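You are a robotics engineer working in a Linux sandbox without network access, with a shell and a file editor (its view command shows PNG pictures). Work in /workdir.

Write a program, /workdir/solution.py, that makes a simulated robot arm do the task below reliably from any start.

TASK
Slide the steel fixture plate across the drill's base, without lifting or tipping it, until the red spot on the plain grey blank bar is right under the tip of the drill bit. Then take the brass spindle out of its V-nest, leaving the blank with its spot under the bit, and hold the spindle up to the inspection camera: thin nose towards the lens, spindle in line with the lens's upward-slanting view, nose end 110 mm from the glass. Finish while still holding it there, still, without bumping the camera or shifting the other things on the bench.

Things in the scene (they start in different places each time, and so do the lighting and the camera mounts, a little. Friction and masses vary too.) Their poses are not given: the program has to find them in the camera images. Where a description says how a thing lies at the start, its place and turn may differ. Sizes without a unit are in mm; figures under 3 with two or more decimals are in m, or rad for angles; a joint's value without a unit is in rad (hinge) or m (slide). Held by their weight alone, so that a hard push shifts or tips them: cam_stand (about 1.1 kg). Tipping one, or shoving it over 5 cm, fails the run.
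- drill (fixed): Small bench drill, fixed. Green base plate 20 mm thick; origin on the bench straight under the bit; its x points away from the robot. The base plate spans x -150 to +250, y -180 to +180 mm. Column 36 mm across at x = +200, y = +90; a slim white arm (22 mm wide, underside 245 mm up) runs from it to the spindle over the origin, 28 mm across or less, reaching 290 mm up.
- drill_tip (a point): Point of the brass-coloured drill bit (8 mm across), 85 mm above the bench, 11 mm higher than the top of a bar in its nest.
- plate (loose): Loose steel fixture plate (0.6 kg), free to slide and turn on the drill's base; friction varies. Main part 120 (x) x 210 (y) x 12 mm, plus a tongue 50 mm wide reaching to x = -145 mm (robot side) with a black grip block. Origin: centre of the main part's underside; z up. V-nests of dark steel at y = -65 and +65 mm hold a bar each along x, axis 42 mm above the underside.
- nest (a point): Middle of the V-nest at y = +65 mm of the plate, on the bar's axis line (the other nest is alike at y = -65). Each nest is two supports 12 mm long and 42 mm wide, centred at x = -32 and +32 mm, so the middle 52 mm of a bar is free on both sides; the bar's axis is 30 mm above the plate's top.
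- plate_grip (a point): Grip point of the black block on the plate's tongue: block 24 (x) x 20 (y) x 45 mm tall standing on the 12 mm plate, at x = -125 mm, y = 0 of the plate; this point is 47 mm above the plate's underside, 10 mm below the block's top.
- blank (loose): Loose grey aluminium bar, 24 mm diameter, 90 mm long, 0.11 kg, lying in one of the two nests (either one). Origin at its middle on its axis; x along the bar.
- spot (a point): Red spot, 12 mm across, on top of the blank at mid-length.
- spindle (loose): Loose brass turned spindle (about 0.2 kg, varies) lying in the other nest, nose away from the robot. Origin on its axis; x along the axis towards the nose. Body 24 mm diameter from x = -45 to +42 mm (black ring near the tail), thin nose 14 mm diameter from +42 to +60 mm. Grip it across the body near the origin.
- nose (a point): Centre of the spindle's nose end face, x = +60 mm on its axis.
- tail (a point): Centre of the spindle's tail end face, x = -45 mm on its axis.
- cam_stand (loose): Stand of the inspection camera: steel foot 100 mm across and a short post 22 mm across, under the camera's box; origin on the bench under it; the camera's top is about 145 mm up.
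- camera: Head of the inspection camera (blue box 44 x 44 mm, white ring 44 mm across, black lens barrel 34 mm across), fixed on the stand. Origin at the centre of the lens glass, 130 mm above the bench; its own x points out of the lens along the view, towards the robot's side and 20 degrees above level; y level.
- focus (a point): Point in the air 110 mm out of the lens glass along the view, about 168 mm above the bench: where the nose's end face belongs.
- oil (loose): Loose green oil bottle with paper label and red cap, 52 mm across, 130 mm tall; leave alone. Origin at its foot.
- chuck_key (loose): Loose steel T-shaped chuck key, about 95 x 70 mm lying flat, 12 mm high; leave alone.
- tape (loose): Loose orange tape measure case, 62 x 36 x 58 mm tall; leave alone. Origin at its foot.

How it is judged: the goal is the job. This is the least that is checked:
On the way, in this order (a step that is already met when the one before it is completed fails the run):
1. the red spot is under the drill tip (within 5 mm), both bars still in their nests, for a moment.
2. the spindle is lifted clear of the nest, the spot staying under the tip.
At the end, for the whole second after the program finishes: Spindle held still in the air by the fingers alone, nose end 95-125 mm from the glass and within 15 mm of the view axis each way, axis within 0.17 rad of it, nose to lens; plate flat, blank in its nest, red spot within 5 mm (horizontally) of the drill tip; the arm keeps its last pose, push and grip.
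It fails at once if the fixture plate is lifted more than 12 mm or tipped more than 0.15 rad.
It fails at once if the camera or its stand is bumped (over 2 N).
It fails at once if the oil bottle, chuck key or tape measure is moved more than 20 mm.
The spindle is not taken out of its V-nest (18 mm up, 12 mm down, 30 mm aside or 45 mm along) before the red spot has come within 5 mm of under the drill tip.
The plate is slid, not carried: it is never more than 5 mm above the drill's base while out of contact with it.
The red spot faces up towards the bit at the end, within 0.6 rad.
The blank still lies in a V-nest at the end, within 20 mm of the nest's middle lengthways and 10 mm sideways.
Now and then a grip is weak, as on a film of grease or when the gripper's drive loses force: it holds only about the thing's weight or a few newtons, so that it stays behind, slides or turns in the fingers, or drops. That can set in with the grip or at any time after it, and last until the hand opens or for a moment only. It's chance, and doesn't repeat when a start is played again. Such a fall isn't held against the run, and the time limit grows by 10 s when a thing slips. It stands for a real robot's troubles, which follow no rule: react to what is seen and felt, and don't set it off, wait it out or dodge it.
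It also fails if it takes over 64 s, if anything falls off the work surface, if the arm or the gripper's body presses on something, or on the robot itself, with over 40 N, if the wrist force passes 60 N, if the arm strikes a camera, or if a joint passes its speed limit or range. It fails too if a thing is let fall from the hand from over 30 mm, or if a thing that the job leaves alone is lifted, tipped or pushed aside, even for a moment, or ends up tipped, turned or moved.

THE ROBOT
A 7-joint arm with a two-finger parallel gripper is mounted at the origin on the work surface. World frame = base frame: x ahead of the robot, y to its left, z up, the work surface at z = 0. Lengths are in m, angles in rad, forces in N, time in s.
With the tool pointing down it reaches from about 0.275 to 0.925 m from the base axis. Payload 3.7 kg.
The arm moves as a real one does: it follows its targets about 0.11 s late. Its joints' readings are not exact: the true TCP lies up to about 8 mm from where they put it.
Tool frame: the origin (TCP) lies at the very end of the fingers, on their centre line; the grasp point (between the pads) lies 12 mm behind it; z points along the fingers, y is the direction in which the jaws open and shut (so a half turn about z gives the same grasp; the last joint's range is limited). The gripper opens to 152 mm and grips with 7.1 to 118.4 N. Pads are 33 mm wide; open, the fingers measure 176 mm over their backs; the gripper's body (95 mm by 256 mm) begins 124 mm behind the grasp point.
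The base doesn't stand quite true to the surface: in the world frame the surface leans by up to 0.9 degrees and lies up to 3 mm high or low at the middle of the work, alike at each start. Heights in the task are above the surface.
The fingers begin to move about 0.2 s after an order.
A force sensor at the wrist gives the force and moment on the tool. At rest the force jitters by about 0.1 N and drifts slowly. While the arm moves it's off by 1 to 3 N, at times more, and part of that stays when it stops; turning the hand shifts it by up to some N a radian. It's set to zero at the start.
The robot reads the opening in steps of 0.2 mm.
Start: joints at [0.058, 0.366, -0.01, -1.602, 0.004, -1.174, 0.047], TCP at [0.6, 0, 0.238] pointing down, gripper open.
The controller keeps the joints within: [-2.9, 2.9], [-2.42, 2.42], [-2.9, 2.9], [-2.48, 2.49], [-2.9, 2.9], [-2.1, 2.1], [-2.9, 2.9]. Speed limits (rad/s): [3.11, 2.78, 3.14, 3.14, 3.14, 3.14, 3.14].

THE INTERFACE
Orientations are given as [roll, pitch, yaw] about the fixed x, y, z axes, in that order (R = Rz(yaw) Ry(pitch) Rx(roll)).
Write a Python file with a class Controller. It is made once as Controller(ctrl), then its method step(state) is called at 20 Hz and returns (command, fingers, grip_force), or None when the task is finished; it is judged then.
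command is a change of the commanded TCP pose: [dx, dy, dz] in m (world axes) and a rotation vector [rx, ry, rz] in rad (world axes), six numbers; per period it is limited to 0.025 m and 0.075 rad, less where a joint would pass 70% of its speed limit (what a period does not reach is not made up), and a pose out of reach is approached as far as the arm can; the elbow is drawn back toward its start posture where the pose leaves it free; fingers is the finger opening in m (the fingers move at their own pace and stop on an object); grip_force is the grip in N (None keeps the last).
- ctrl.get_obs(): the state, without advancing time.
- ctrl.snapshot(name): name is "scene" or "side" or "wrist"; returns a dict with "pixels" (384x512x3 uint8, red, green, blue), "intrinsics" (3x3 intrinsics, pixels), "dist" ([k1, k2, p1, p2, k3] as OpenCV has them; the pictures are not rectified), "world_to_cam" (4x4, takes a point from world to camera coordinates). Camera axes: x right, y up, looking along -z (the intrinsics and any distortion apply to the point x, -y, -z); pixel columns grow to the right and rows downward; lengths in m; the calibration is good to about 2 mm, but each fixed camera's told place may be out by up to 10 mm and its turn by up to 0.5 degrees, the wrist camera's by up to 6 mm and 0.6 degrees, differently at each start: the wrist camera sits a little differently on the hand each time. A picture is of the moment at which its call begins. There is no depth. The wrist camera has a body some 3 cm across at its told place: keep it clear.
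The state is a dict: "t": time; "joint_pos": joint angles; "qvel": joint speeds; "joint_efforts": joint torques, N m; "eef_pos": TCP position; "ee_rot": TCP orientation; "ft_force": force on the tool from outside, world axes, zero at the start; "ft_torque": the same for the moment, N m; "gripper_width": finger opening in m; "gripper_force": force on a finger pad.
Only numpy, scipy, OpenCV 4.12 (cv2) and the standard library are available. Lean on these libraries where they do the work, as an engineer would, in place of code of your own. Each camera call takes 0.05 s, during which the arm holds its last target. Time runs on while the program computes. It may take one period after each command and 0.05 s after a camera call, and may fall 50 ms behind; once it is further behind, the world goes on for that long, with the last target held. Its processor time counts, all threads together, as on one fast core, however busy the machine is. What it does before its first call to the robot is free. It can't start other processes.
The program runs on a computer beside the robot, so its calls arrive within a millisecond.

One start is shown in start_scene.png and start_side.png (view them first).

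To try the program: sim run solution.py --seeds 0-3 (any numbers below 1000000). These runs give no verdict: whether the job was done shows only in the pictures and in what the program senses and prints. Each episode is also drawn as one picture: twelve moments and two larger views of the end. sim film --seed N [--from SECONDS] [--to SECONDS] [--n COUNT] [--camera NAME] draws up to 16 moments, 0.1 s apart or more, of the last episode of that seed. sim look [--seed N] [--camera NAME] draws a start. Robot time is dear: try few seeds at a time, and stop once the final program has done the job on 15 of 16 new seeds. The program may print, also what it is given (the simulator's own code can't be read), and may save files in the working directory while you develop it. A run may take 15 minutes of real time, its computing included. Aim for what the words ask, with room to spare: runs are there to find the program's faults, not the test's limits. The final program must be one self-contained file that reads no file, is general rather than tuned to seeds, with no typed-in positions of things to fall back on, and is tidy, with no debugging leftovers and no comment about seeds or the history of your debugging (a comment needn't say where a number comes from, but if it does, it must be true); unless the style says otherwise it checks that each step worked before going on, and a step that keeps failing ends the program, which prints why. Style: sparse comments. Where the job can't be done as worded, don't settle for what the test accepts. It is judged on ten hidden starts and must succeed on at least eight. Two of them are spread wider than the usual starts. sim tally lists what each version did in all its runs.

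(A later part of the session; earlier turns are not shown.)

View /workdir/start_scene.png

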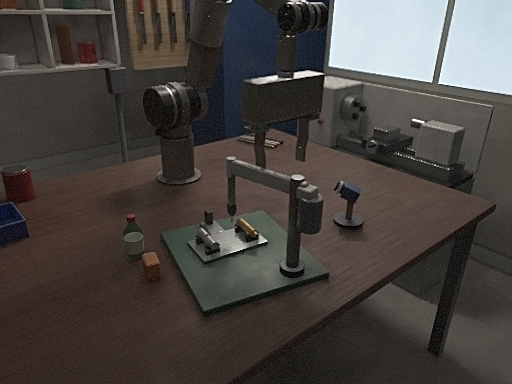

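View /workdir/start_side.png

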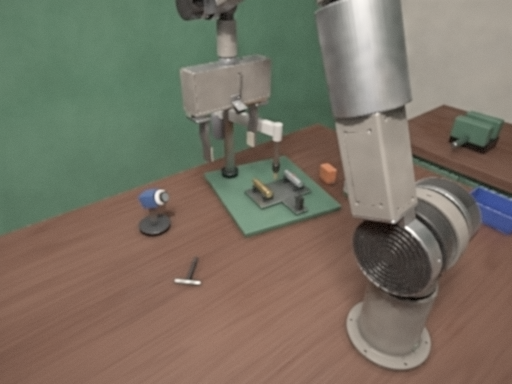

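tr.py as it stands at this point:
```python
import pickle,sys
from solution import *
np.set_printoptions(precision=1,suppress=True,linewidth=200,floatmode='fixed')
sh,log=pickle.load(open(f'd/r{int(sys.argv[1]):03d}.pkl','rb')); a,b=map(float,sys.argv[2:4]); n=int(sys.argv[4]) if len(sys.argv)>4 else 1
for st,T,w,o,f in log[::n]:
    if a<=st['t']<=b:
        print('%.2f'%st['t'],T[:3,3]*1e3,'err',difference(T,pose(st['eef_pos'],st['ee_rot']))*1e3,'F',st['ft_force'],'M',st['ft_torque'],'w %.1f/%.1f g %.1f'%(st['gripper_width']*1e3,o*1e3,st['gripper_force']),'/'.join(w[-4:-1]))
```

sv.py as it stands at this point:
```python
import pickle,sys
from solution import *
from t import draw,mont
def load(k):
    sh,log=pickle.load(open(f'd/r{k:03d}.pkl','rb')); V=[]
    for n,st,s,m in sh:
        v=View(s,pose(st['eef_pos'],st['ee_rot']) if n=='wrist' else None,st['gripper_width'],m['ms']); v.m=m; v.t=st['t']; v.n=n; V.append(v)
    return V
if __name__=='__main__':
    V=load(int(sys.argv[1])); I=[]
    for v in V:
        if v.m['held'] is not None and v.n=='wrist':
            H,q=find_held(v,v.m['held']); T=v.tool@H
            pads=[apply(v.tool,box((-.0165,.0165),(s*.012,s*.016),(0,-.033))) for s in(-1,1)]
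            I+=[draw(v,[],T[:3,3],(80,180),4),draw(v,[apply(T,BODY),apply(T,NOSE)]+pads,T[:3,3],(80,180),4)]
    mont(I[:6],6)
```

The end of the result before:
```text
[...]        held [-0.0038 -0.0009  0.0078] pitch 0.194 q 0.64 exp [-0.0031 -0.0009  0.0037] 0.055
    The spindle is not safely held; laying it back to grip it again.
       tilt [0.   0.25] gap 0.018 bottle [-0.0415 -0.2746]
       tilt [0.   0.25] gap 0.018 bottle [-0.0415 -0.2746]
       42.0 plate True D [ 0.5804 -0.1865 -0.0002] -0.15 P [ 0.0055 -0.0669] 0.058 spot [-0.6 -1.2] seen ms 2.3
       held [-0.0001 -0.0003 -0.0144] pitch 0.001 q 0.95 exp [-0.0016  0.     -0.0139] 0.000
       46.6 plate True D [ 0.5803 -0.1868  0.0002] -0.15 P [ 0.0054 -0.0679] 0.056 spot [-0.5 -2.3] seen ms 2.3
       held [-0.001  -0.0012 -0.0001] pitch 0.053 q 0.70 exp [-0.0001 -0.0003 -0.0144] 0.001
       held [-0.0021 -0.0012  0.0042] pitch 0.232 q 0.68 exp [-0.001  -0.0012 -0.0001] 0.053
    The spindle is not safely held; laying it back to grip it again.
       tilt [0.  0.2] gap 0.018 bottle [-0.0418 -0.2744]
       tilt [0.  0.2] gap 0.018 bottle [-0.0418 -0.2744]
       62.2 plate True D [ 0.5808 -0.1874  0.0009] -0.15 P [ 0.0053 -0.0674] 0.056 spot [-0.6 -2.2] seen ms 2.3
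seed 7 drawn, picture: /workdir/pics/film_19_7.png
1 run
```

```bash
cd /workdir; python3 tr.py 2 12.8 15 2; echo; python3 tr.py 2 22.7 27 2; echo; python3 tr.py 3 27.3 32 2;  python3 tr.py 3 13.3 17 2; sim film --seed 4 --from 21 --to 26.6 --n 12 --camera wrist
```

```text
12.82 [474.6 -73.9  49.9] err [ 2.2  0.9 -0.3  1.8 -1.3 -0.0] F [0.1 0.4 0.4] M [0.3 0.4 0.0] w 46.1/46.0 g 0.0 job/align_plate/settle
12.93 [474.6 -73.9  49.9] err [ 1.7 -0.5 -0.1  1.2 -1.4 -2.4] F [-0.4 -0.3  0.1] M [ 0.2  0.4 -0.0] w 46.1/46.0 g 0.0 job/align_plate/settle
13.03 [474.6 -73.9  49.9] err [ 1.4 -1.3  0.2  0.0 -1.6 -3.2] F [-0.2 -0.4  0.3] M [ 0.2  0.4 -0.0] w 46.1/46.0 g 0.0 job/align_plate/settle
13.12 [474.6 -73.9  49.9] err [ 1.3 -0.9  0.3 -0.6 -1.6 -1.6] F [ 0.2 -0.2  0.6] M [ 0.2  0.4 -0.0] w 46.1/46.0 g 0.0 job/align_plate/settle
13.22 [474.6 -73.9  49.9] err [ 1.0  0.0 -0.1 -0.9 -0.7  0.6] F [-0.1 -0.3 -0.0] M [ 0.2  0.4 -0.0] w 46.1/46.0 g 0.0 job/align_plate/settle
13.32 [474.6 -73.9  49.9] err [ 1.0  0.7 -0.2 -0.8 -0.5  1.9] F [-0.1 -0.1  0.2] M [0.2 0.4 0.0] w 46.1/46.0 g 0.0 job/align_plate/settle
13.43 [474.6 -73.9  49.9] err [ 0.9  0.8 -0.2 -0.6 -0.5  2.1] F [-0.1 -0.4  0.2] M [ 0.2  0.4 -0.0] w 46.1/46.0 g 0.0 job/align_plate/settle
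13.53 [474.6 -73.9  49.9] err [ 0.7  0.6 -0.1 -0.5 -0.6  1.6] F [-0.1 -0.3  0.2] M [ 0.2  0.4 -0.0] w 46.1/46.0 g 0.0 job/align_plate/settle
13.62 [474.6 -73.9  49.9] err [ 0.5  0.3 -0.1 -0.3 -0.6  0.9] F [-0.1 -0.5  0.3] M [ 0.2  0.4 -0.0] w 46.1/42.0 g 0.0 job/align_plate/grip
13.72 [474.6 -73.9  49.9] err [-0.2 -0.0 -0.3 -0.2 -0.0  0.2] F [-0.6 -0.4 -0.3] M [ 0.2  0.4 -0.0] w 46.1/38.0 g 0.0 job/align_plate/grip
13.82 [474.6 -73.9  49.9] err [-0.9 -0.3 -0.5 -0.1  0.6 -0.5] F [ 0.1 -0.6 -0.1] M [0.2 0.4 0.0] w 44.7/34.0 g 0.0 job/align_plate/grip
13.93 [474.6 -73.9  49.9] err [-1.5 -0.2 -0.6 -0.0  2.1 -0.6] F [ 0.1 -0.2  0.1] M [ 0.2  0.4 -0.0] w 41.0/30.0 g 0.0 job/align_plate/grip
14.03 [474.6 -73.9  49.9] err [-2.1  0.1 -0.6  0.1  3.3 -0.0] F [-0.2 -0.3 -0.1] M [0.2 0.4 0.0] w 37.1/26.0 g 0.0 job/align_plate/grip
14.12 [474.6 -73.9  49.9] err [-2.2  0.3 -0.6  0.2  3.5  0.2] F [ 0.0 -0.3 -0.3] M [0.2 0.4 0.0] w 33.1/22.0 g 0.0 job/align_plate/grip
14.22 [474.6 -73.9  49.9] err [-2.3  0.2 -0.6  0.2  3.5  0.0] F [ 0.0 -0.3 -0.1] M [ 0.2  0.4 -0.0] w 29.0/18.0 g 0.0 job/align_plate/grip
14.32 [474.6 -73.9  49.9] err [-2.4  0.1 -0.6  0.2  3.4 -0.3] F [ 0.2 -0.0 -0.3] M [ 0.2  0.4 -0.0] w 25.2/14.0 g 0.0 job/align_plate/grip
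14.43 [474.6 -73.9  49.9] err [-2.5  0.1 -0.5  0.4  3.3 -0.3] F [-0.8  0.7 -1.0] M [0.5 0.5 0.0] w 21.1/0.0 g 0.4 align_plate/grip/wait
14.53 [474.6 -73.9  49.9] err [-1.0  0.2  0.1  0.4  1.3 -0.2] F [-1.3  0.4 -4.5] M [0.5 0.9 0.1] w 20.1/0.0 g 10.0 align_plate/grip/wait
14.62 [474.6 -73.9  49.9] err [ 0.5  0.1  0.7  0.4 -0.6 -0.1] F [-0.8  0.6 -4.4] M [0.6 1.0 0.1] w 19.9/0.0 g 16.0 align_plate/grip/wait
14.72 [474.6 -73.9  49.9] err [ 1.3  0.0  1.1  0.4 -1.9 -0.3] F [-0.8  0.3 -4.5] M [0.6 1.1 0.0] w 19.9/0.0 g 16.0 align_plate/grip/wait
14.82 [474.6 -73.9  49.9] err [ 1.8 -0.0  1.3  0.3 -2.7 -0.4] F [-1.1  0.0 -5.0] M [ 0.6  1.1 -0.0] w 19.9/0.0 g 16.0 align_plate/grip/wait
14.97 [474.6 -73.9  49.7] err [ 2.3 -0.0  1.7  0.3 -3.4 -0.4] F [-1.2 -0.2 -4.8] M [ 0.6  1.1 -0.0] w 19.9/0.0 g 16.0 job/align_plate/slide_plate

22.82 [ 518.9 -268.1   87.0] err [-0.3 -0.9  3.8 -0.8 -1.2 -0.4] F [ 0.1 -0.2  0.1] M [-0.4  0.2 -0.0] w 46.1/46.0 g 0.0 job/pick_spindle/move
22.93 [ 518.0 -265.7   80.6] err [ 0.6 -3.2  9.1 -1.6 -2.8 -1.3] F [-0.0 -1.0  0.7] M [-0.4  0.2 -0.0] w 46.1/46.0 g 0.0 job/pick_spindle/move
23.02 [ 517.9 -265.4   79.9] err [ 0.3 -2.1  6.4 -4.1 -5.4 -1.3] F [-0.6 -0.8  0.3] M [-0.4  0.2 -0.0] w 46.1/46.0 g 0.0 job/pick_spindle/lower
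23.12 [ 518.0 -265.3   78.9] err [-0.2 -0.4  5.3 -4.2 -6.1 -0.5] F [-0.8 -0.4  0.2] M [-0.3  0.3  0.0] w 46.1/46.0 g 0.0 job/pick_spindle/lower
23.23 [ 518.3 -264.8   75.9] err [ 0.2 -0.5  7.5 -4.5 -6.9 -0.0] F [ 0.3 -0.3  0.7] M [-0.3  0.2 -0.0] w 46.1/46.0 g 0.0 job/pick_spindle/lower
23.32 [ 518.7 -263.9   70.9] err [-0.3 -1.4  9.5 -4.6 -5.6 -0.1] F [-0.2 -0.3  0.6] M [-0.4  0.2 -0.0] w 46.1/46.0 g 0.0 job/pick_spindle/lower
23.43 [ 519.2 -262.8   64.5] err [-1.1 -1.7 10.5 -3.5 -3.6 -0.4] F [-0.1 -0.5  0.7] M [-0.4  0.2 -0.0] w 46.1/46.0 g 0.0 job/pick_spindle/lower
23.52 [ 519.8 -261.7   57.8] err [-1.7 -1.8 10.4 -2.8 -1.8 -0.3] F [-0.7  0.0  0.5] M [-0.4  0.2 -0.0] w 46.1/46.0 g 0.0 job/pick_spindle/lower
23.62 [ 520.3 -260.7   51.9] err [-2.1 -1.7  8.9 -2.6 -0.3 -0.1] F [0.3 0.0 0.2] M [-0.4  0.2 -0.0] w 46.1/46.0 g 0.0 job/pick_spindle/lower
23.73 [ 520.7 -260.1   47.9] err [-2.2 -1.3  6.3 -2.6  0.8  0.2] F [ 0.1 -0.4  0.2] M [-0.4  0.2 -0.0] w 46.1/46.0 g 0.0 job/pick_spindle/lower
23.82 [ 520.8 -259.7   45.9] err [-2.1 -0.8  3.2 -2.6  1.2  0.4] F [ 0.0 -0.7  0.3] M [-0.4  0.2 -0.0] w 46.1/46.0 g 0.0 job/pick_spindle/lower
23.93 [ 520.9 -259.7   45.6] err [-1.8 -0.3  0.6 -2.5  1.0  0.6] F [-0.3 -0.6 -0.4] M [-0.4  0.2 -0.0] w 46.1/46.0 g 0.0 job/pick_spindle/lower
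24.02 [ 520.9 -259.7   45.6] err [-1.5 -0.0 -0.2 -2.3  0.2  0.7] F [-0.3 -0.2  0.2] M [-0.4  0.2 -0.0] w 46.1/46.0 g 0.0 job/pick_spindle/lower
24.12 [ 520.9 -259.7   45.6] err [-1.2  0.1 -0.3 -1.9 -0.4  0.8] F [ 0.2 -0.1  0.4] M [-0.4  0.2 -0.0] w 46.1/46.0 g 0.0 pick_spindle/settle/wait
24.23 [ 520.9 -259.7   45.6] err [-1.1  0.4 -0.5 -1.1 -0.7  0.9] F [ 0.1 -0.3  0.5] M [-0.4  0.2  0.0] w 46.1/46.0 g 0.0 pick_spindle/settle/wait
24.32 [ 520.9 -259.7   45.6] err [-1.0  0.7 -0.6 -0.2 -0.7 -0.5] F [-0.1 -0.3  0.4] M [-0.4  0.2 -0.0] w 46.1/46.0 g 0.0 pick_spindle/settle/wait
24.43 [ 520.9 -259.7   45.6] err [-0.9  1.1 -0.8  0.6 -0.8 -1.6] F [-0.2 -0.4  0.3] M [-0.4  0.2  0.0] w 46.1/46.0 g 0.0 job/pick_spindle/settle
24.52 [ 520.9 -259.7   45.6] err [-0.7  1.3 -0.8  1.3 -0.9 -2.7] F [-0.1 -0.6  0.2] M [-0.4  0.2  0.0] w 46.1/46.0 g 0.0 job/pick_spindle/settle
24.62 [ 520.9 -259.7   45.6] err [-1.0  0.6 -0.9 -0.0  0.1 -1.0] F [ 0.1 -0.5  0.2] M [-0.4  0.2 -0.0] w 46.1/46.0 g 0.0 job/pick_spindle/settle
24.73 [ 520.9 -259.7   45.6] err [-1.2  0.2 -1.0 -0.9  0.8 -0.1] F [-0.1 -0.6  0.0] M [-0.4  0.2  0.0] w 46.1/46.0 g 0.0 job/pick_spindle/settle
24.82 [ 520.9 -259.7   45.6] err [-1.2  0.0 -1.0 -1.1  1.1  0.3] F [-0.2 -0.4  0.2] M [-0.4  0.2 -0.0] w 46.1/46.0 g 0.0 job/pick_spindle/settle
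24.93 [ 520.9 -259.7   45.6] err [-1.1  0.0 -1.1 -0.9  1.2  0.4] F [-0.1 -0.4  0.2] M [-0.4  0.2  0.0] w 46.1/46.0 g 0.0 job/pick_spindle/settle
25.02 [ 520.9 -259.7   45.6] err [-1.2  0.3 -1.1 -0.1  1.8  0.4] F [-0.2 -0.1 -0.2] M [-0.4  0.2 -0.0] w 46.1/46.0 g 0.0 job/pick_spindle/settle
25.12 [ 520.9 -259.7   45.6] err [-1.5  0.8 -0.9  1.6  3.2  0.7] F [-0.4  0.2 -0.1] M [-0.3  0.2  0.0] w 46.1/46.0 g 0.0 job/pick_spindle/settle
25.23 [ 520.9 -259.7   45.6] err [ 0.0 -0.0 -0.2  0.8  1.3  0.7] F [ 0.0 -0.2 -0.1] M [-0.4  0.2 -0.0] w 46.1/46.0 g 0.0 job/pick_spindle/settle
25.32 [ 520.9 -259.7   45.6] err [ 0.8 -0.4  0.3  0.2  0.0  0.6] F [-0.3 -0.4 -0.7] M [-0.4  0.2 -0.0] w 46.1/42.0 g 0.0 job/pick_spindle/grip
25.43 [ 520.9 -259.7   45.6] err [ 1.4 -0.7  1.5 -0.7 -1.7  0.5] F [-0.2 -0.1 -0.0] M [-0.4  0.2 -0.0] w 46.1/38.0 g 0.0 job/pick_spindle/grip
25.52 [ 520.9 -259.7   45.6] err [ 1.7 -0.9  2.4 -1.4 -2.9  0.5] F [-0.4 -0.3  0.4] M [-0.4  0.2 -0.0] w 44.7/34.0 g 0.0 job/pick_spindle/grip
25.62 [ 520.9 -259.7   45.6] err [ 1.9 -1.0  2.5 -1.5 -3.1  0.5] F [-0.4 -0.2  0.0] M [-0.4  0.2 -0.0] w 41.0/30.0 g 0.0 job/pick_spindle/grip
25.73 [ 520.9 -259.7   45.6] err [ 1.9 -1.0  2.5 -1.4 -3.1  0.5] F [-0.4 -0.3  0.2] M [-0.4  0.2 -0.0] w 37.1/26.0 g 0.0 job/pick_spindle/grip
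25.82 [ 520.9 -259.7   45.6] err [ 2.0 -1.0  2.5 -1.3 -3.0  0.5] F [-0.4 -0.4  0.1] M [-0.4  0.2 -0.0] w 33.1/22.0 g 0.0 job/pick_spindle/grip
25.93 [ 520.9 -259.7   45.6] err [ 2.1 -1.2  2.3 -1.8 -3.5  0.3] F [ 0.7 -0.7  0.4] M [-0.4  0.1 -0.0] w 29.0/18.0 g 0.0 job/pick_spindle/grip
26.02 [ 520.9 -259.7   45.6] err [ 0.8 -0.6  1.2 -1.6 -2.4 -0.1] F [-0.3 -0.2  0.3] M [-0.4  0.2 -0.0] w 25.2/0.0 g 0.0 pick_spindle/grip/wait
26.12 [ 520.9 -259.7   45.6] err [ 0.5 -0.3  0.8 -1.5 -2.4 -0.2] F [-0.0 -0.8 14.7] M [ 0.2 -0.1  0.0] w 23.8/0.0 g 10.0 pick_spindle/grip/wait
26.23 [ 520.9 -259.7   45.6] err [ 0.5 -0.3  0.8 -1.4 -2.2 -0.4] F [-0.4  0.5 16.1] M [ 0.6 -0.1  0.1] w 22.9/0.0 g 70.0 pick_spindle/grip/wait
26.32 [ 520.9 -259.7   45.6] err [ 0.5 -0.3  0.8 -1.3 -2.1 -0.2] F [-1.9  0.7 18.5] M [0.7 0.2 0.2] w 22.9/0.0 g 70.0 pick_spindle/grip/wait
26.43 [ 520.9 -259.7   45.6] err [ 0.5 -0.3  0.8 -1.3 -2.0 -0.2] F [-2.7  1.2 20.1] M [0.9 0.4 0.2] w 22.9/0.0 g 70.0 pick_spindle/grip/wait
26.52 [ 520.9 -259.7   46.5] err [ 0.5 -0.3 -0.1 -1.2 -1.9 -0.2] F [-3.4  1.6 21.4] M [1.1 0.6 0.3] w 22.9/0.0 g 70.0 job/pick_spindle/move
26.62 [ 520.9 -259.7   50.3] err [ 0.5 -0.3 -4.0 -1.1 -1.7 -0.3] F [-4.0  2.2 22.9] M [1.4 0.7 0.4] w 22.9/0.0 g 70.0 job/pick_spindle/move
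26.73 [ 520.9 -259.7   55.1] err [ 0.5 -0.4 -8.5 -1.6 -1.6 -1.0] F [-1.2  2.2  2.5] M [0.5 0.3 0.2] w 22.9/0.0 g 70.0 job/pick_spindle/move
26.82 [ 521.3 -260.3   47.3] err [-0.9  0.5  1.3  0.7  1.6  0.4] F [-1.6  0.3 -1.0] M [-0.3  0.4  0.0] w 22.9/0.0 g 70.0 

27.38 [596.1 128.3  84.4] err [ 1.1  0.6  0.8 -2.1 -0.7  3.4] F [-0.2  0.1 -0.5] M [0.6 0.4 0.0] w 46.1/46.0 g 0.0 job/pick_spindle/move
27.53 [600.6 126.8  80.0] err [-3.4  2.3  4.8 -1.1  4.0  5.4] F [-0.3  0.4 -0.2] M [ 0.6  0.5 -0.0] w 46.1/46.0 g 0.0 job/pick_spindle/move
27.63 [602.8 126.1  77.8] err [-5.2  1.2  6.5 -1.0  6.2  3.0] F [-1.8 -0.5  0.9] M [ 0.5  0.6 -0.0] w 46.1/46.0 g 0.0 job/pick_spindle/move
27.73 [602.9 126.0  77.4] err [-1.7  0.7  3.4  1.5  2.1 -1.0] F [ 0.6 -0.4 -0.1] M [0.6 0.4 0.0] w 46.1/46.0 g 0.0 job/pick_spindle/lower
27.83 [603.3 125.5  75.6] err [-0.7  0.7  2.9  1.7  1.4 -2.9] F [-0.3 -0.1 -0.7] M [0.6 0.4 0.0] w 46.1/46.0 g 0.0 job/pick_spindle/lower
27.93 [604.1 124.4  71.7] err [-0.4  1.9  5.7  3.0 -0.4 -3.8] F [-0.2  0.6  0.2] M [ 0.6  0.4 -0.0] w 46.1/46.0 g 0.0 job/pick_spindle/lower
28.03 [605.2 122.8  66.0] err [ 0.6  3.3  9.3  4.0 -3.2 -3.3] F [-0.7  0.3  1.6] M [ 0.6  0.4 -0.0] w 46.1/46.0 g 0.0 job/pick_spindle/lower
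28.13 [606.5 121.0  59.6] err [ 2.4  4.5 11.8  3.9 -6.0 -1.3] F [-0.2 -0.0  0.7] M [ 0.6  0.4 -0.0] w 46.1/46.0 g 0.0 job/pick_spindle/lower
28.23 [607.8 119.2  53.4] err [ 4.0  5.8 12.1  4.6 -7.9  0.7] F [1.0 1.0 0.3] M [0.6 0.4 0.0] w 46.1/46.0 g 0.0 job/pick_spindle/lower
28.33 [608.8 117.9  48.6] err [ 2.8  4.5  9.5  2.9 -5.1  0.6] F [0.5 0.2 0.6] M [ 0.6  0.4 -0.0] w 46.1/46.0 g 0.0 job/pick_spindle/lower
28.43 [609.3 117.1  45.7] err [ 1.7  2.7  5.8  1.4 -2.5  0.4] F [ 0.7 -0.5 -0.6] M [ 0.6  0.5 -0.0] w 46.1/46.0 g 0.0 job/pick_spindle/lower
28.53 [609.5 116.8  44.7] err [ 1.9  1.9  2.6  1.4 -2.1  0.8] F [-0.1  1.5  0.4] M [0.9 0.4 0.1] w 46.1/46.0 g 0.7 job/pick_spindle/lower
28.63 [609.5 116.8  44.7] err [ 2.0  1.5  0.9  1.4 -2.0  1.1] F [-0.3  2.2  1.1] M [1.0 0.3 0.1] w 46.1/46.0 g 0.9 job/pick_spindle/lower
28.73 [609.5 116.8  44.7] err [ 2.0  1.4  0.6  1.4 -2.1  1.3] F [-0.1  2.2  1.7] M [1.0 0.2 0.1] w 46.1/46.0 g 1.0 job/pick_spindle/lower
28.83 [609.5 116.8  44.7] err [ 2.0  1.4  0.6  1.4 -2.1  1.4] F [0.5 2.5 1.9] M [1.1 0.1 0.2] w 46.1/46.0 g 1.1 pick_spindle/settle/wait
28.93 [609.5 116.8  44.7] err [ 1.8  1.3  0.5  1.3 -1.9  1.4] F [0.6 2.0 1.5] M [1.0 0.1 0.2] w 46.1/46.0 g 0.9 pick_spindle/settle/wait
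29.03 [609.5 116.8  44.7] err [ 1.7  1.2  0.4  1.2 -1.7  1.4] F [0.8 2.0 1.3] M [1.0 0.0 0.2] w 46.1/46.0 g 0.8 job/pick_spindle/settle
29.13 [609.5 116.8  44.7] err [ 1.5  1.1  0.4  1.2 -1.5  1.3] F [1.0 1.9 1.0] M [1.0 0.0 0.2] w 46.1/46.0 g 0.8 job/pick_spindle/settle
29.23 [609.5 116.8  44.7] err [ 1.0  0.8  0.1  0.8 -0.7  1.2] F [1.1 2.1 1.2] M [1.0 0.0 0.2] w 46.1/46.0 g 0.8 job/pick_spindle/settle
29.33 [609.5 116.8  44.7] err [ 0.4  0.5 -0.1  0.5 -0.0  1.0] F [1.0 2.0 1.4] M [1.0 0.0 0.2] w 46.1/44.0 g 0.9 job/pick_spindle/grip
29.43 [609.5 116.8  44.7] err [ 0.2  0.4 -0.3  0.5  0.2  0.3] F [1.0 1.9 1.5] M [ 0.9 -0.0  0.2] w 46.1/40.0 g 1.0 job/pick_spindle/grip
29.53 [609.5 116.8  44.7] err [ 0.1  0.3 -0.3  0.4  0.3  0.1] F [1.4 1.8 1.7] M [ 0.9 -0.1  0.2] w 46.1/36.0 g 1.1 job/pick_spindle/grip
29.63 [609.5 116.8  44.7] err [-0.3  0.1 -0.5  0.2  0.7  0.0] F [0.5 1.4 0.4] M [1.0 0.2 0.1] w 43.0/32.0 g 10.0 job/pick_spindle/grip
29.73 [609.5 116.8  44.7] err [-0.3  0.0 -0.5  0.1  0.7 -0.1] F [ 0.1  2.5 -0.6] M [1.2 0.3 0.1] w 43.0/28.0 g 9.8 job/pick_spindle/grip
29.83 [609.5 116.8  44.7] err [-0.2 -0.9 -0.2 -0.6  0.5 -1.3] F [-0.3  0.5 -5.2] M [ 1.2  0.7 -0.0] w 43.0/24.0 g 9.5 job/pick_spindle/grip
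29.93 [609.5 116.8  44.7] err [-0.1 -1.4 -0.1 -1.0  0.2 -2.0] F [-0.2  0.4 -5.4] M [ 1.2  0.7 -0.0] w 43.0/20.0 g 9.6 job/pick_spindle/grip
30.03 [609.5 116.8  44.7] err [-0.1 -1.5 -0.0 -1.0  0.1 -2.1] F [-0.1  0.5 -5.4] M [ 1.2  0.7 -0.0] w 43.0/16.0 g 9.6 job/pick_spindle/grip
30.13 [609.5 116.8  44.7] err [-0.1 -1.5 -0.0 -1.0  0.1 -2.1] F [-0.1  0.5 -5.4] M [ 1.2  0.7 -0.0] w 43.0/12.0 g 9.6 job/pick_spindle/grip
30.23 [609.5 116.8  44.7] err [-0.1 -1.5 -0.0 -1.0  0.1 -2.1] F [-0.1  0.6 -5.3] M [ 1.2  0.7 -0.0] w 43.0/8.0 g 9.6 job/pick_spindle/grip
30.33 [609.5 116.8  44.7] err [-0.1 -1.5 -0.0 -1.0  0.1 -2.1] F [-0.0  0.6 -5.4] M [ 1.2  0.7 -0.0] w 43.0/4.0 g 9.6 job/pick_spindle/grip
30.43 [609.5 116.8  44.7] err [-0.1 -1.5 -0.0 -1.0  0.1 -2.1] F [ 0.0  0.7 -5.4] M [ 1.2  0.7 -0.0] w 43.0/0.0 g 9.6 job/pick_spindle/grip
30.53 [609.5 116.8  44.7] err [-0.1 -1.5 -0.0 -1.0  0.1 -2.1] F [-0.0  0.6 -5.4] M [ 1.2  0.7 -0.0] w 43.0/0.0 g 9.6 job/pick_spindle/grip
30.63 [609.5 116.8  44.7] err [-0.2 -1.3 -0.0 -1.1  0.2 -1.6] F [-0.9 -0.2 -5.5] M [ 0.9  0.9 -0.1] w 43.0/0.0 g 9.6 pick_spindle/grip/wait
30.73 [609.5 116.8  44.7] err [-0.3 -0.5 -0.0 -1.1  0.2 -0.3] F [-0.1  0.0 -5.4] M [ 0.9  0.8 -0.0] w 43.0/0.0 g 9.7 pick_spindle/grip/wait
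30.83 [609.5 116.8  44.7] err [-0.4  0.1 -0.0 -1.1  0.2  0.7] F [-0.0 -0.2 -6.2] M [1.2 0.8 0.0] w 41.2/0.0 g 68.8 pick_spindle/grip/wait
30.93 [609.5 116.8  44.7] err [-0.5  0.4 -0.0 -1.1  0.2  1.3] F [-0.1 -0.5 -6.5] M [1.1 0.8 0.0] w 41.2/0.0 g 68.8 pick_spindle/grip/wait
31.03 [609.5 116.8  44.7] err [-0.5  0.6 -0.0 -1.1  0.2  1.5] F [ 0.2 -0.5 -6.4] M [1.1 0.8 0.0] w 41.2/46.0 g 68.8 release/set_fingers/wait
31.13 [609.5 116.8  44.7] err [-0.6  0.7 -0.0 -1.1  0.2  1.7] F [-0.0 -0.4 -6.5] M [1.1 0.8 0.0] w 41.2/46.0 g 68.8 release/set_fingers/wait
31.23 [609.5 116.8  44.7] err [-0.6  0.7 -0.0 -1.1  0.2  1.7] F [ 0.0 -0.5 -6.5] M [1.1 0.8 0.1] w 41.2/46.0 g 68.8 release/set_fingers/wait
31.33 [609.5 116.8  44.7] err [-0.3  0.9  0.6 -0.6 -0.6  2.5] F [ 0.4  0.5 -0.0] M [0.6 0.4 0.0] w 45.3/46.0 g 0.0 release/set_fingers/wait
31.43 [609.5 116.8  44.7] err [-0.0  1.1  1.3  0.1 -1.6  2.6] F [ 0.1  0.1 -0.4] M [ 0.6  0.4 -0.0] w 45.9/46.0 g 0.0 release/set_fingers/wait
31.53 [609.5 116.9  45.1] err [-0.0  1.8  0.9  0.8 -1.3  3.7] F [ 0.0 -0.3  0.1] M [ 0.5  0.4 -0.0] w 46.1/46.0 g 0.1 job/pick_spindle/move
31.63 [608.1 118.7  51.6] err [ 0.8 -0.0 -5.8  0.3 -0.1  3.8] F [ 0.3 -0.3 -0.5] M [0.5 0.3 0.0] w 46.1/46.0 g 0.1 job/pick_spindle/move
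31.73 [605.2 122.8  66.0] err [  3.1  -3.5 -17.4  -1.0   1.0   3.7] F [ 1.0 -0.3 -1.8] M [0.6 0.4 0.0] w 46.1/46.0 g 0.0 job/pick_spindle/move
31.83 [602.3 126.8  80.3] err [  4.1  -4.8 -21.2  -2.5   1.5   4.6] F [ 0.9 -0.2 -1.7] M [ 0.6  0.4 -0.0] w 46.1/46.0 g 0.0 job/pick_spindle/move
31.93 [601.0 128.6  86.8] err [  3.7  -1.7 -11.6  -1.3  -1.8   6.4] F [ 1.0  0.9 -0.1] M [ 0.6  0.4 -0.0] w 46.1/46.0 g 0.0 job/pick_spindle/move
13.33 [443.5   2.1  48.8] err [-0.4  0.1 -0.3 -0.2  1.5  0.5] F [ 1.0  0.4 -3.6] M [0.2 0.4 0.2] w 19.9/0.0 g 16.0 align_plate/grip/wait
13.43 [443.5   2.1  48.8] err [-0.4  0.0 -0.2 -0.2  1.4  0.3] F [ 0.9  0.3 -3.7] M [0.2 0.4 0.2] w 19.9/0.0 g 16.0 align_plate/grip/wait
13.53 [443.5   2.1  48.8] err [-0.5 -0.0 -0.2 -0.2  1.4  0.1] F [ 0.9  0.3 -3.9] M [0.2 0.4 0.2] w 19.9/0.0 g 16.0 align_plate/grip/wait
13.68 [443.6   2.1  48.7] err [-0.7 -0.1 -0.1 -0.1  1.3 -0.1] F [ 0.9  0.2 -4.0] M [0.2 0.4 0.2] w 19.9/0.0 g 16.0 job/align_plate/slide_plate
13.78 [443.6   2.3  48.6] err [-0.8 -0.3  0.1 -0.1  1.3 -0.4] F [ 1.0  0.2 -4.0] M [0.2 0.4 0.1] w 19.9/0.0 g 16.0 job/align_plate/slide_plate
13.88 [443.9   2.8  48.8] err [-1.1 -0.8 -0.4 -0.3  1.8 -0.9] F [-4.8  2.9 25.2] M [0.7 0.5 0.2] w 19.9/0.0 g 16.0 job/align_plate/slide_plate
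13.98 [444.2   3.6  49.4] err [-1.5 -1.6 -0.9 -0.5  1.6 -1.8] F [ 0.5 -0.7 13.4] M [-0.2 -0.3  0.1] w 19.9/0.0 g 16.0 job/align_plate/slide_plate
14.08 [444.8   4.9  49.7] err [-2.3 -2.5 -1.2 -0.9  1.6 -2.7] F [ 1.5 -2.0  2.4] M [-0.4 -0.1 -0.2] w 19.9/0.0 g 16.0 job/align_plate/slide_plate
14.18 [445.6   6.6  49.6] err [-3.3 -3.4 -1.1 -1.1  1.8 -2.9] F [-0.2 -1.2 -2.4] M [-0.2  0.5 -0.3] w 19.9/0.0 g 16.0 job/align_plate/slide_plate
14.28 [446.6   8.8  49.8] err [-4.4 -4.2 -1.4 -1.4  2.5 -2.6] F [-2.0 -5.6 19.6] M [-1.6 -0.0 -0.5] w 19.9/0.0 g 16.0 job/align_plate/slide_plate
14.38 [447.9  11.5  49.7] err [-5.1 -5.3 -1.3 -1.5  3.0 -5.1] F [-1.1 -3.8 12.2] M [-0.9  0.1 -0.5] w 19.9/0.0 g 16.0 job/align_plate/slide_plate
14.48 [449.3  14.6  49.7] err [-5.6 -6.0 -1.3 -1.3  3.2 -6.2] F [-1.4 -3.6 12.5] M [-0.9  0.1 -0.5] w 19.9/0.0 g 16.0 job/align_plate/slide_plate
14.58 [450.9  18.1  49.7] err [-5.8 -6.6 -1.3 -1.2  3.2 -7.5] F [-1.4 -3.7 13.4] M [-0.9  0.1 -0.5] w 19.9/0.0 g 16.0 job/align_plate/slide_plate
14.68 [452.6  21.9  49.6] err [-6.1 -7.1 -1.3 -0.9  3.1 -9.0] F [-1.6 -3.6 14.3] M [-1.0  0.1 -0.5] w 19.9/0.0 g 16.0 job/align_plate/slide_plate
14.78 [454.4  25.9  49.6] err [ -6.3  -7.6  -1.3  -0.7   3.1 -10.5] F [-1.4 -4.0 13.8] M [-1.0  0.1 -0.5] w 19.9/0.0 g 16.0 job/align_plate/slide_plate
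14.88 [456.3  30.0  49.5] err [ -6.5  -8.1  -1.2  -0.5   3.0 -12.0] F [-1.8 -3.7 14.3] M [-1.0  0.1 -0.5] w 19.9/0.0 g 16.0 job/align_plate/slide_plate
14.98 [458.3  34.3  49.5] err [ -6.6  -8.5  -1.2  -0.3   2.9 -13.5] F [-1.0 -3.1 14.3] M [-1.1  0.1 -0.5] w 19.9/0.0 g 16.0 job/align_plate/slide_plate
15.08 [460.2  38.5  49.5] err [ -6.7  -8.8  -1.2  -0.1   2.9 -15.0] F [-1.4 -2.5 13.3] M [-1.0  0.1 -0.5] w 19.9/0.0 g 16.0 job/align_plate/slide_plate
15.18 [462.1  42.6  49.4] err [ -6.7  -9.0  -1.2   0.1   2.9 -16.3] F [-2.3 -3.1 14.2] M [-1.0  0.2 -0.5] w 19.9/0.0 g 16.0 job/align_plate/slide_plate
15.28 [463.9  46.5  49.4] err [ -6.7  -9.2  -1.2   0.3   2.9 -17.5] F [-2.2 -3.8 13.5] M [-1.1  0.2 -0.5] w 19.9/0.0 g 16.0 job/align_plate/slide_plate
15.38 [465.6  50.1  49.3] err [ -6.6  -9.2  -1.2   0.4   2.9 -18.5] F [-1.5 -3.3 12.9] M [-1.1  0.2 -0.5] w 19.9/0.0 g 16.0 job/align_plate/slide_plate
15.48 [467.1  53.4  49.3] err [ -6.4  -9.1  -1.1   0.4   2.9 -19.2] F [-2.2 -3.0 12.8] M [-1.0  0.2 -0.5] w 19.9/0.0 g 16.0 job/align_plate/slide_plate
15.58 [468.4  56.3  49.3] err [ -6.2  -8.9  -1.1   0.5   2.9 -19.7] F [-1.8 -3.1 12.2] M [-1.0  0.2 -0.5] w 19.9/0.0 g 16.0 job/align_plate/slide_plate
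15.68 [469.5  58.7  49.2] err [ -5.9  -8.6  -1.1   0.5   2.9 -19.9] F [-1.6 -3.7 12.0] M [-1.0  0.2 -0.4] w 19.9/0.0 g 16.0 job/align_plate/slide_plate
15.78 [470.4  60.7  49.2] err [ -5.7  -8.2  -1.1   0.4   2.9 -19.8] F [-1.4 -3.2 11.9] M [-1.0  0.2 -0.5] w 19.9/0.0 g 16.0 job/align_plate/slide_plate
15.88 [471.1  62.2  49.2] err [ -5.3  -7.7  -1.1   0.4   2.9 -19.5] F [-1.7 -3.1 11.9] M [-1.0  0.2 -0.4] w 19.9/0.0 g 16.0 job/align_plate/slide_plate
15.98 [471.6  63.3  49.2] err [ -5.0  -7.2  -1.1   0.4   2.9 -18.9] F [-1.9 -3.4 11.9] M [-1.0  0.2 -0.4] w 19.9/0.0 g 16.0 job/align_plate/slide_plate
16.08 [471.9  63.9  49.2] err [ -4.7  -6.6  -1.1   0.3   2.9 -18.1] F [-1.4 -3.2 11.8] M [-1.0  0.2 -0.4] w 19.9/0.0 g 16.0 job/align_plate/slide_plate
16.18 [472.0  64.2  49.2] err [ -4.5  -6.1  -1.1   0.2   2.9 -17.3] F [-1.5 -3.3 11.2] M [-1.0  0.2 -0.4] w 19.9/0.0 g 16.0 job/align_plate/slide_plate
16.28 [472.1  64.3  49.2] err [ -4.3  -5.7  -1.1   0.1   2.9 -16.4] F [-1.3 -3.2 11.3] M [-0.9  0.2 -0.4] w 19.9/0.0 g 16.0 job/align_plate/slide_plate
16.38 [472.1  64.3  49.2] err [ -4.1  -5.4  -1.1   0.1   2.9 -15.9] F [-1.2 -3.2 11.3] M [-1.0  0.2 -0.4] w 19.9/0.0 g 16.0 job/align_plate/slide_plate
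16.48 [472.1  64.3  49.2] err [ -4.1  -5.2  -1.1   0.1   2.8 -15.6] F [-0.9 -3.4 11.2] M [-1.0  0.1 -0.4] w 19.9/0.0 g 16.0 job/align_plate/slide_plate
16.58 [472.1  64.3  49.2] err [ -4.0  -5.1  -1.1   0.1   2.8 -15.3] F [-0.9 -3.2 11.0] M [-1.0  0.1 -0.5] w 19.9/0.0 g 16.0 job/align_plate/slide_plate
16.68 [472.1  64.3  49.2] err [ -4.0  -5.0  -1.1   0.1   2.8 -15.1] F [-1.0 -3.3 11.4] M [-1.0  0.1 -0.5] w 19.9/0.0 g 16.0 job/align_plate/slide_plate
16.78 [472.1  64.3  49.2] err [ -3.9  -4.9  -1.1   0.1   2.7 -14.9] F [-1.1 -3.3 11.5] M [-1.0  0.1 -0.5] w 19.9/46.0 g 16.0 release/set_fingers/wait
16.93 [472.1  64.3  49.2] err [ -3.9  -4.8  -1.1   0.0   2.7 -14.6] F [-1.1 -3.4 11.9] M [-1.0  0.1 -0.4] w 19.9/46.0 g 16.0 release/set_fingers/wait
picture: /workdir/pics/part_0_4.png
```

View /workdir/pics/part_0_4.png

```bash
cd /workdir; python3 - <<'E'
from sv import *
V=load(3);I=[]
for v in V:
    if v.n=='wrist' and 27<v.t<34: I.append(draw(v,[],apply(v.tool,(0.01,0,.03)),(160,170),5))
V=load(1)
for v in V:
    if v.n=='wrist' and 24<v.t<25: I.append(draw(v,[],apply(v.tool,(0.01,0,.03)),(160,170),5))
mont(I,2)
E
sim film --seed 7 --from 24 --to 40 --n 8 --camera wrist
```

View /workdir/m.png

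View /workdir/pics/part_0_7.png

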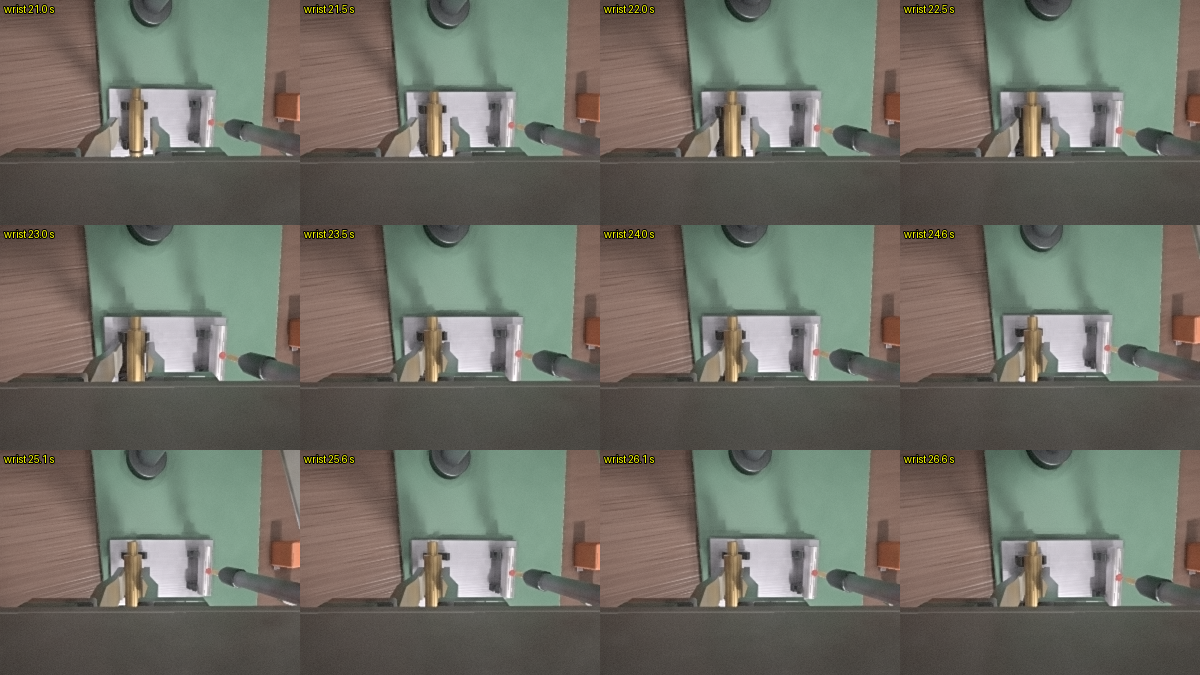

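```text
picture: /workdir/pics/part_1_7.png
Traceback (most recent call last):
  File "<stdin>", line 5, in <module>
  File "/workdir/sv.py", line 7, in load
    v=View(s,pose(st['eef_pos'],st['ee_rot']) if n=='wrist' else None,st['gripper_width'],m['ms']); v.m=m; v.t=st['t']; v.n=n; V.append(v)
  File "/workdir/solution.py", line 141, in __init__
    self.T = self.T @ pose(-tool[:3, :3] @ mount_shift)
                           ~~~~~~~~~~~~~~^~~~~~~~~~~~~
ValueError: matmul: Input operand 1 does not have enough dimensions (has 0, gufunc core with signature (n?,k),(k,m?)->(n?,m?) requires 1)
```

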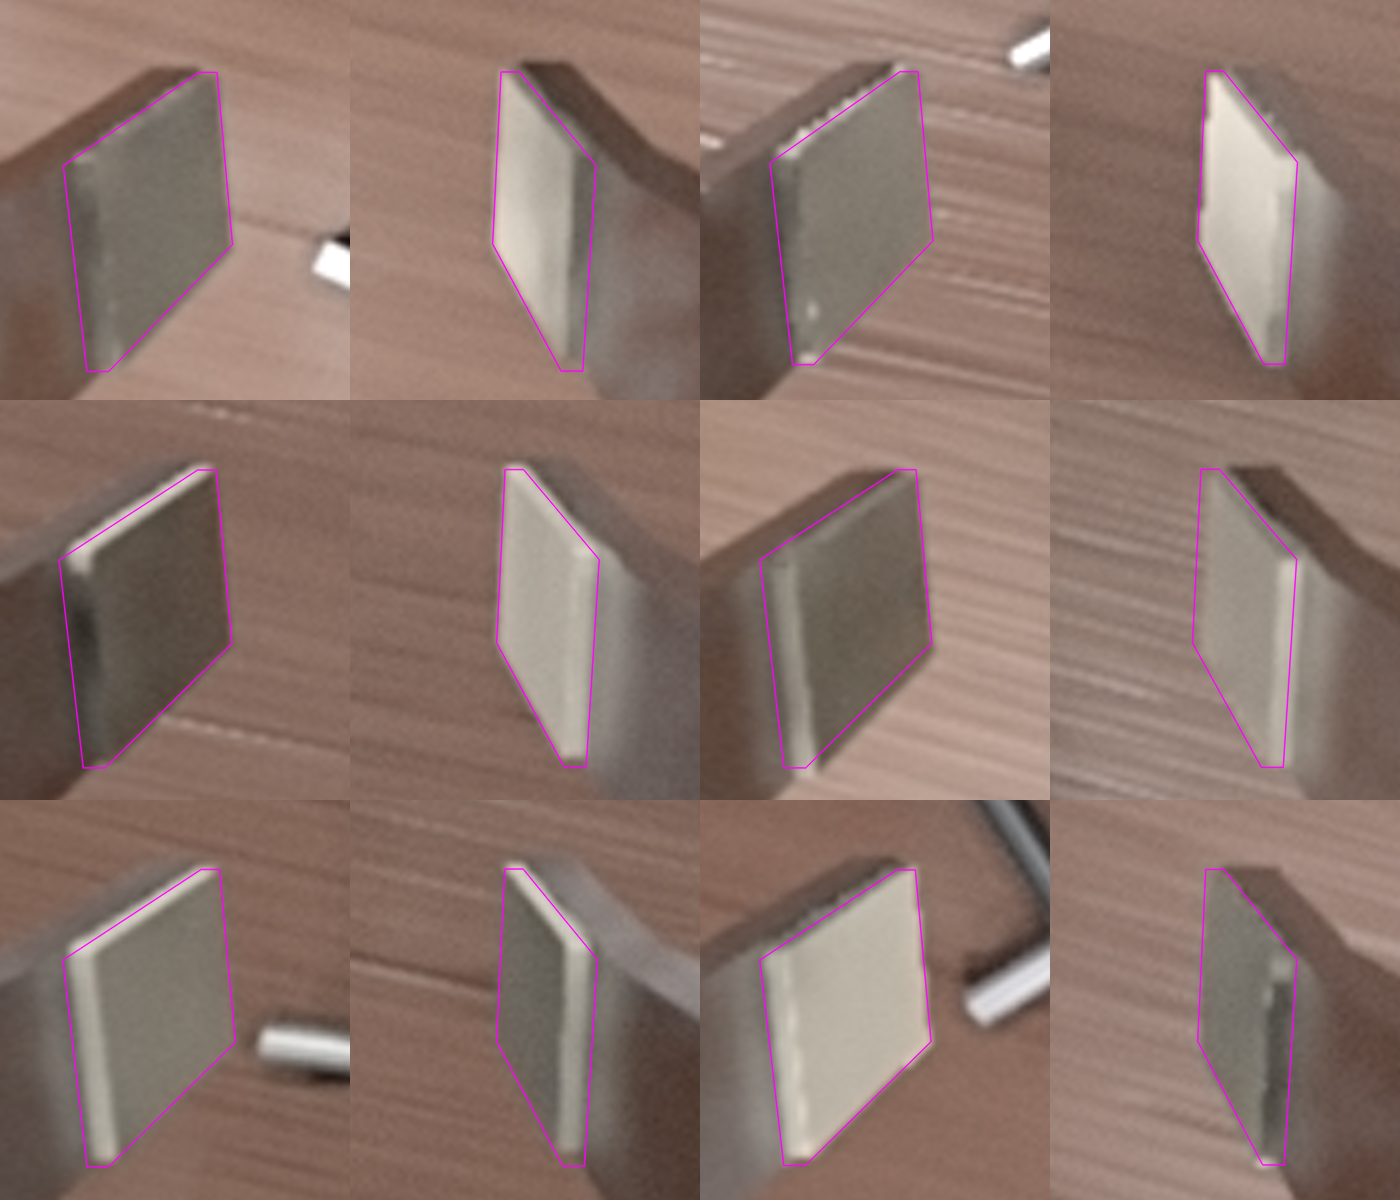

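```text
The path /workdir/pics/part_0_7.png does not exist. Please provide a valid path.
```

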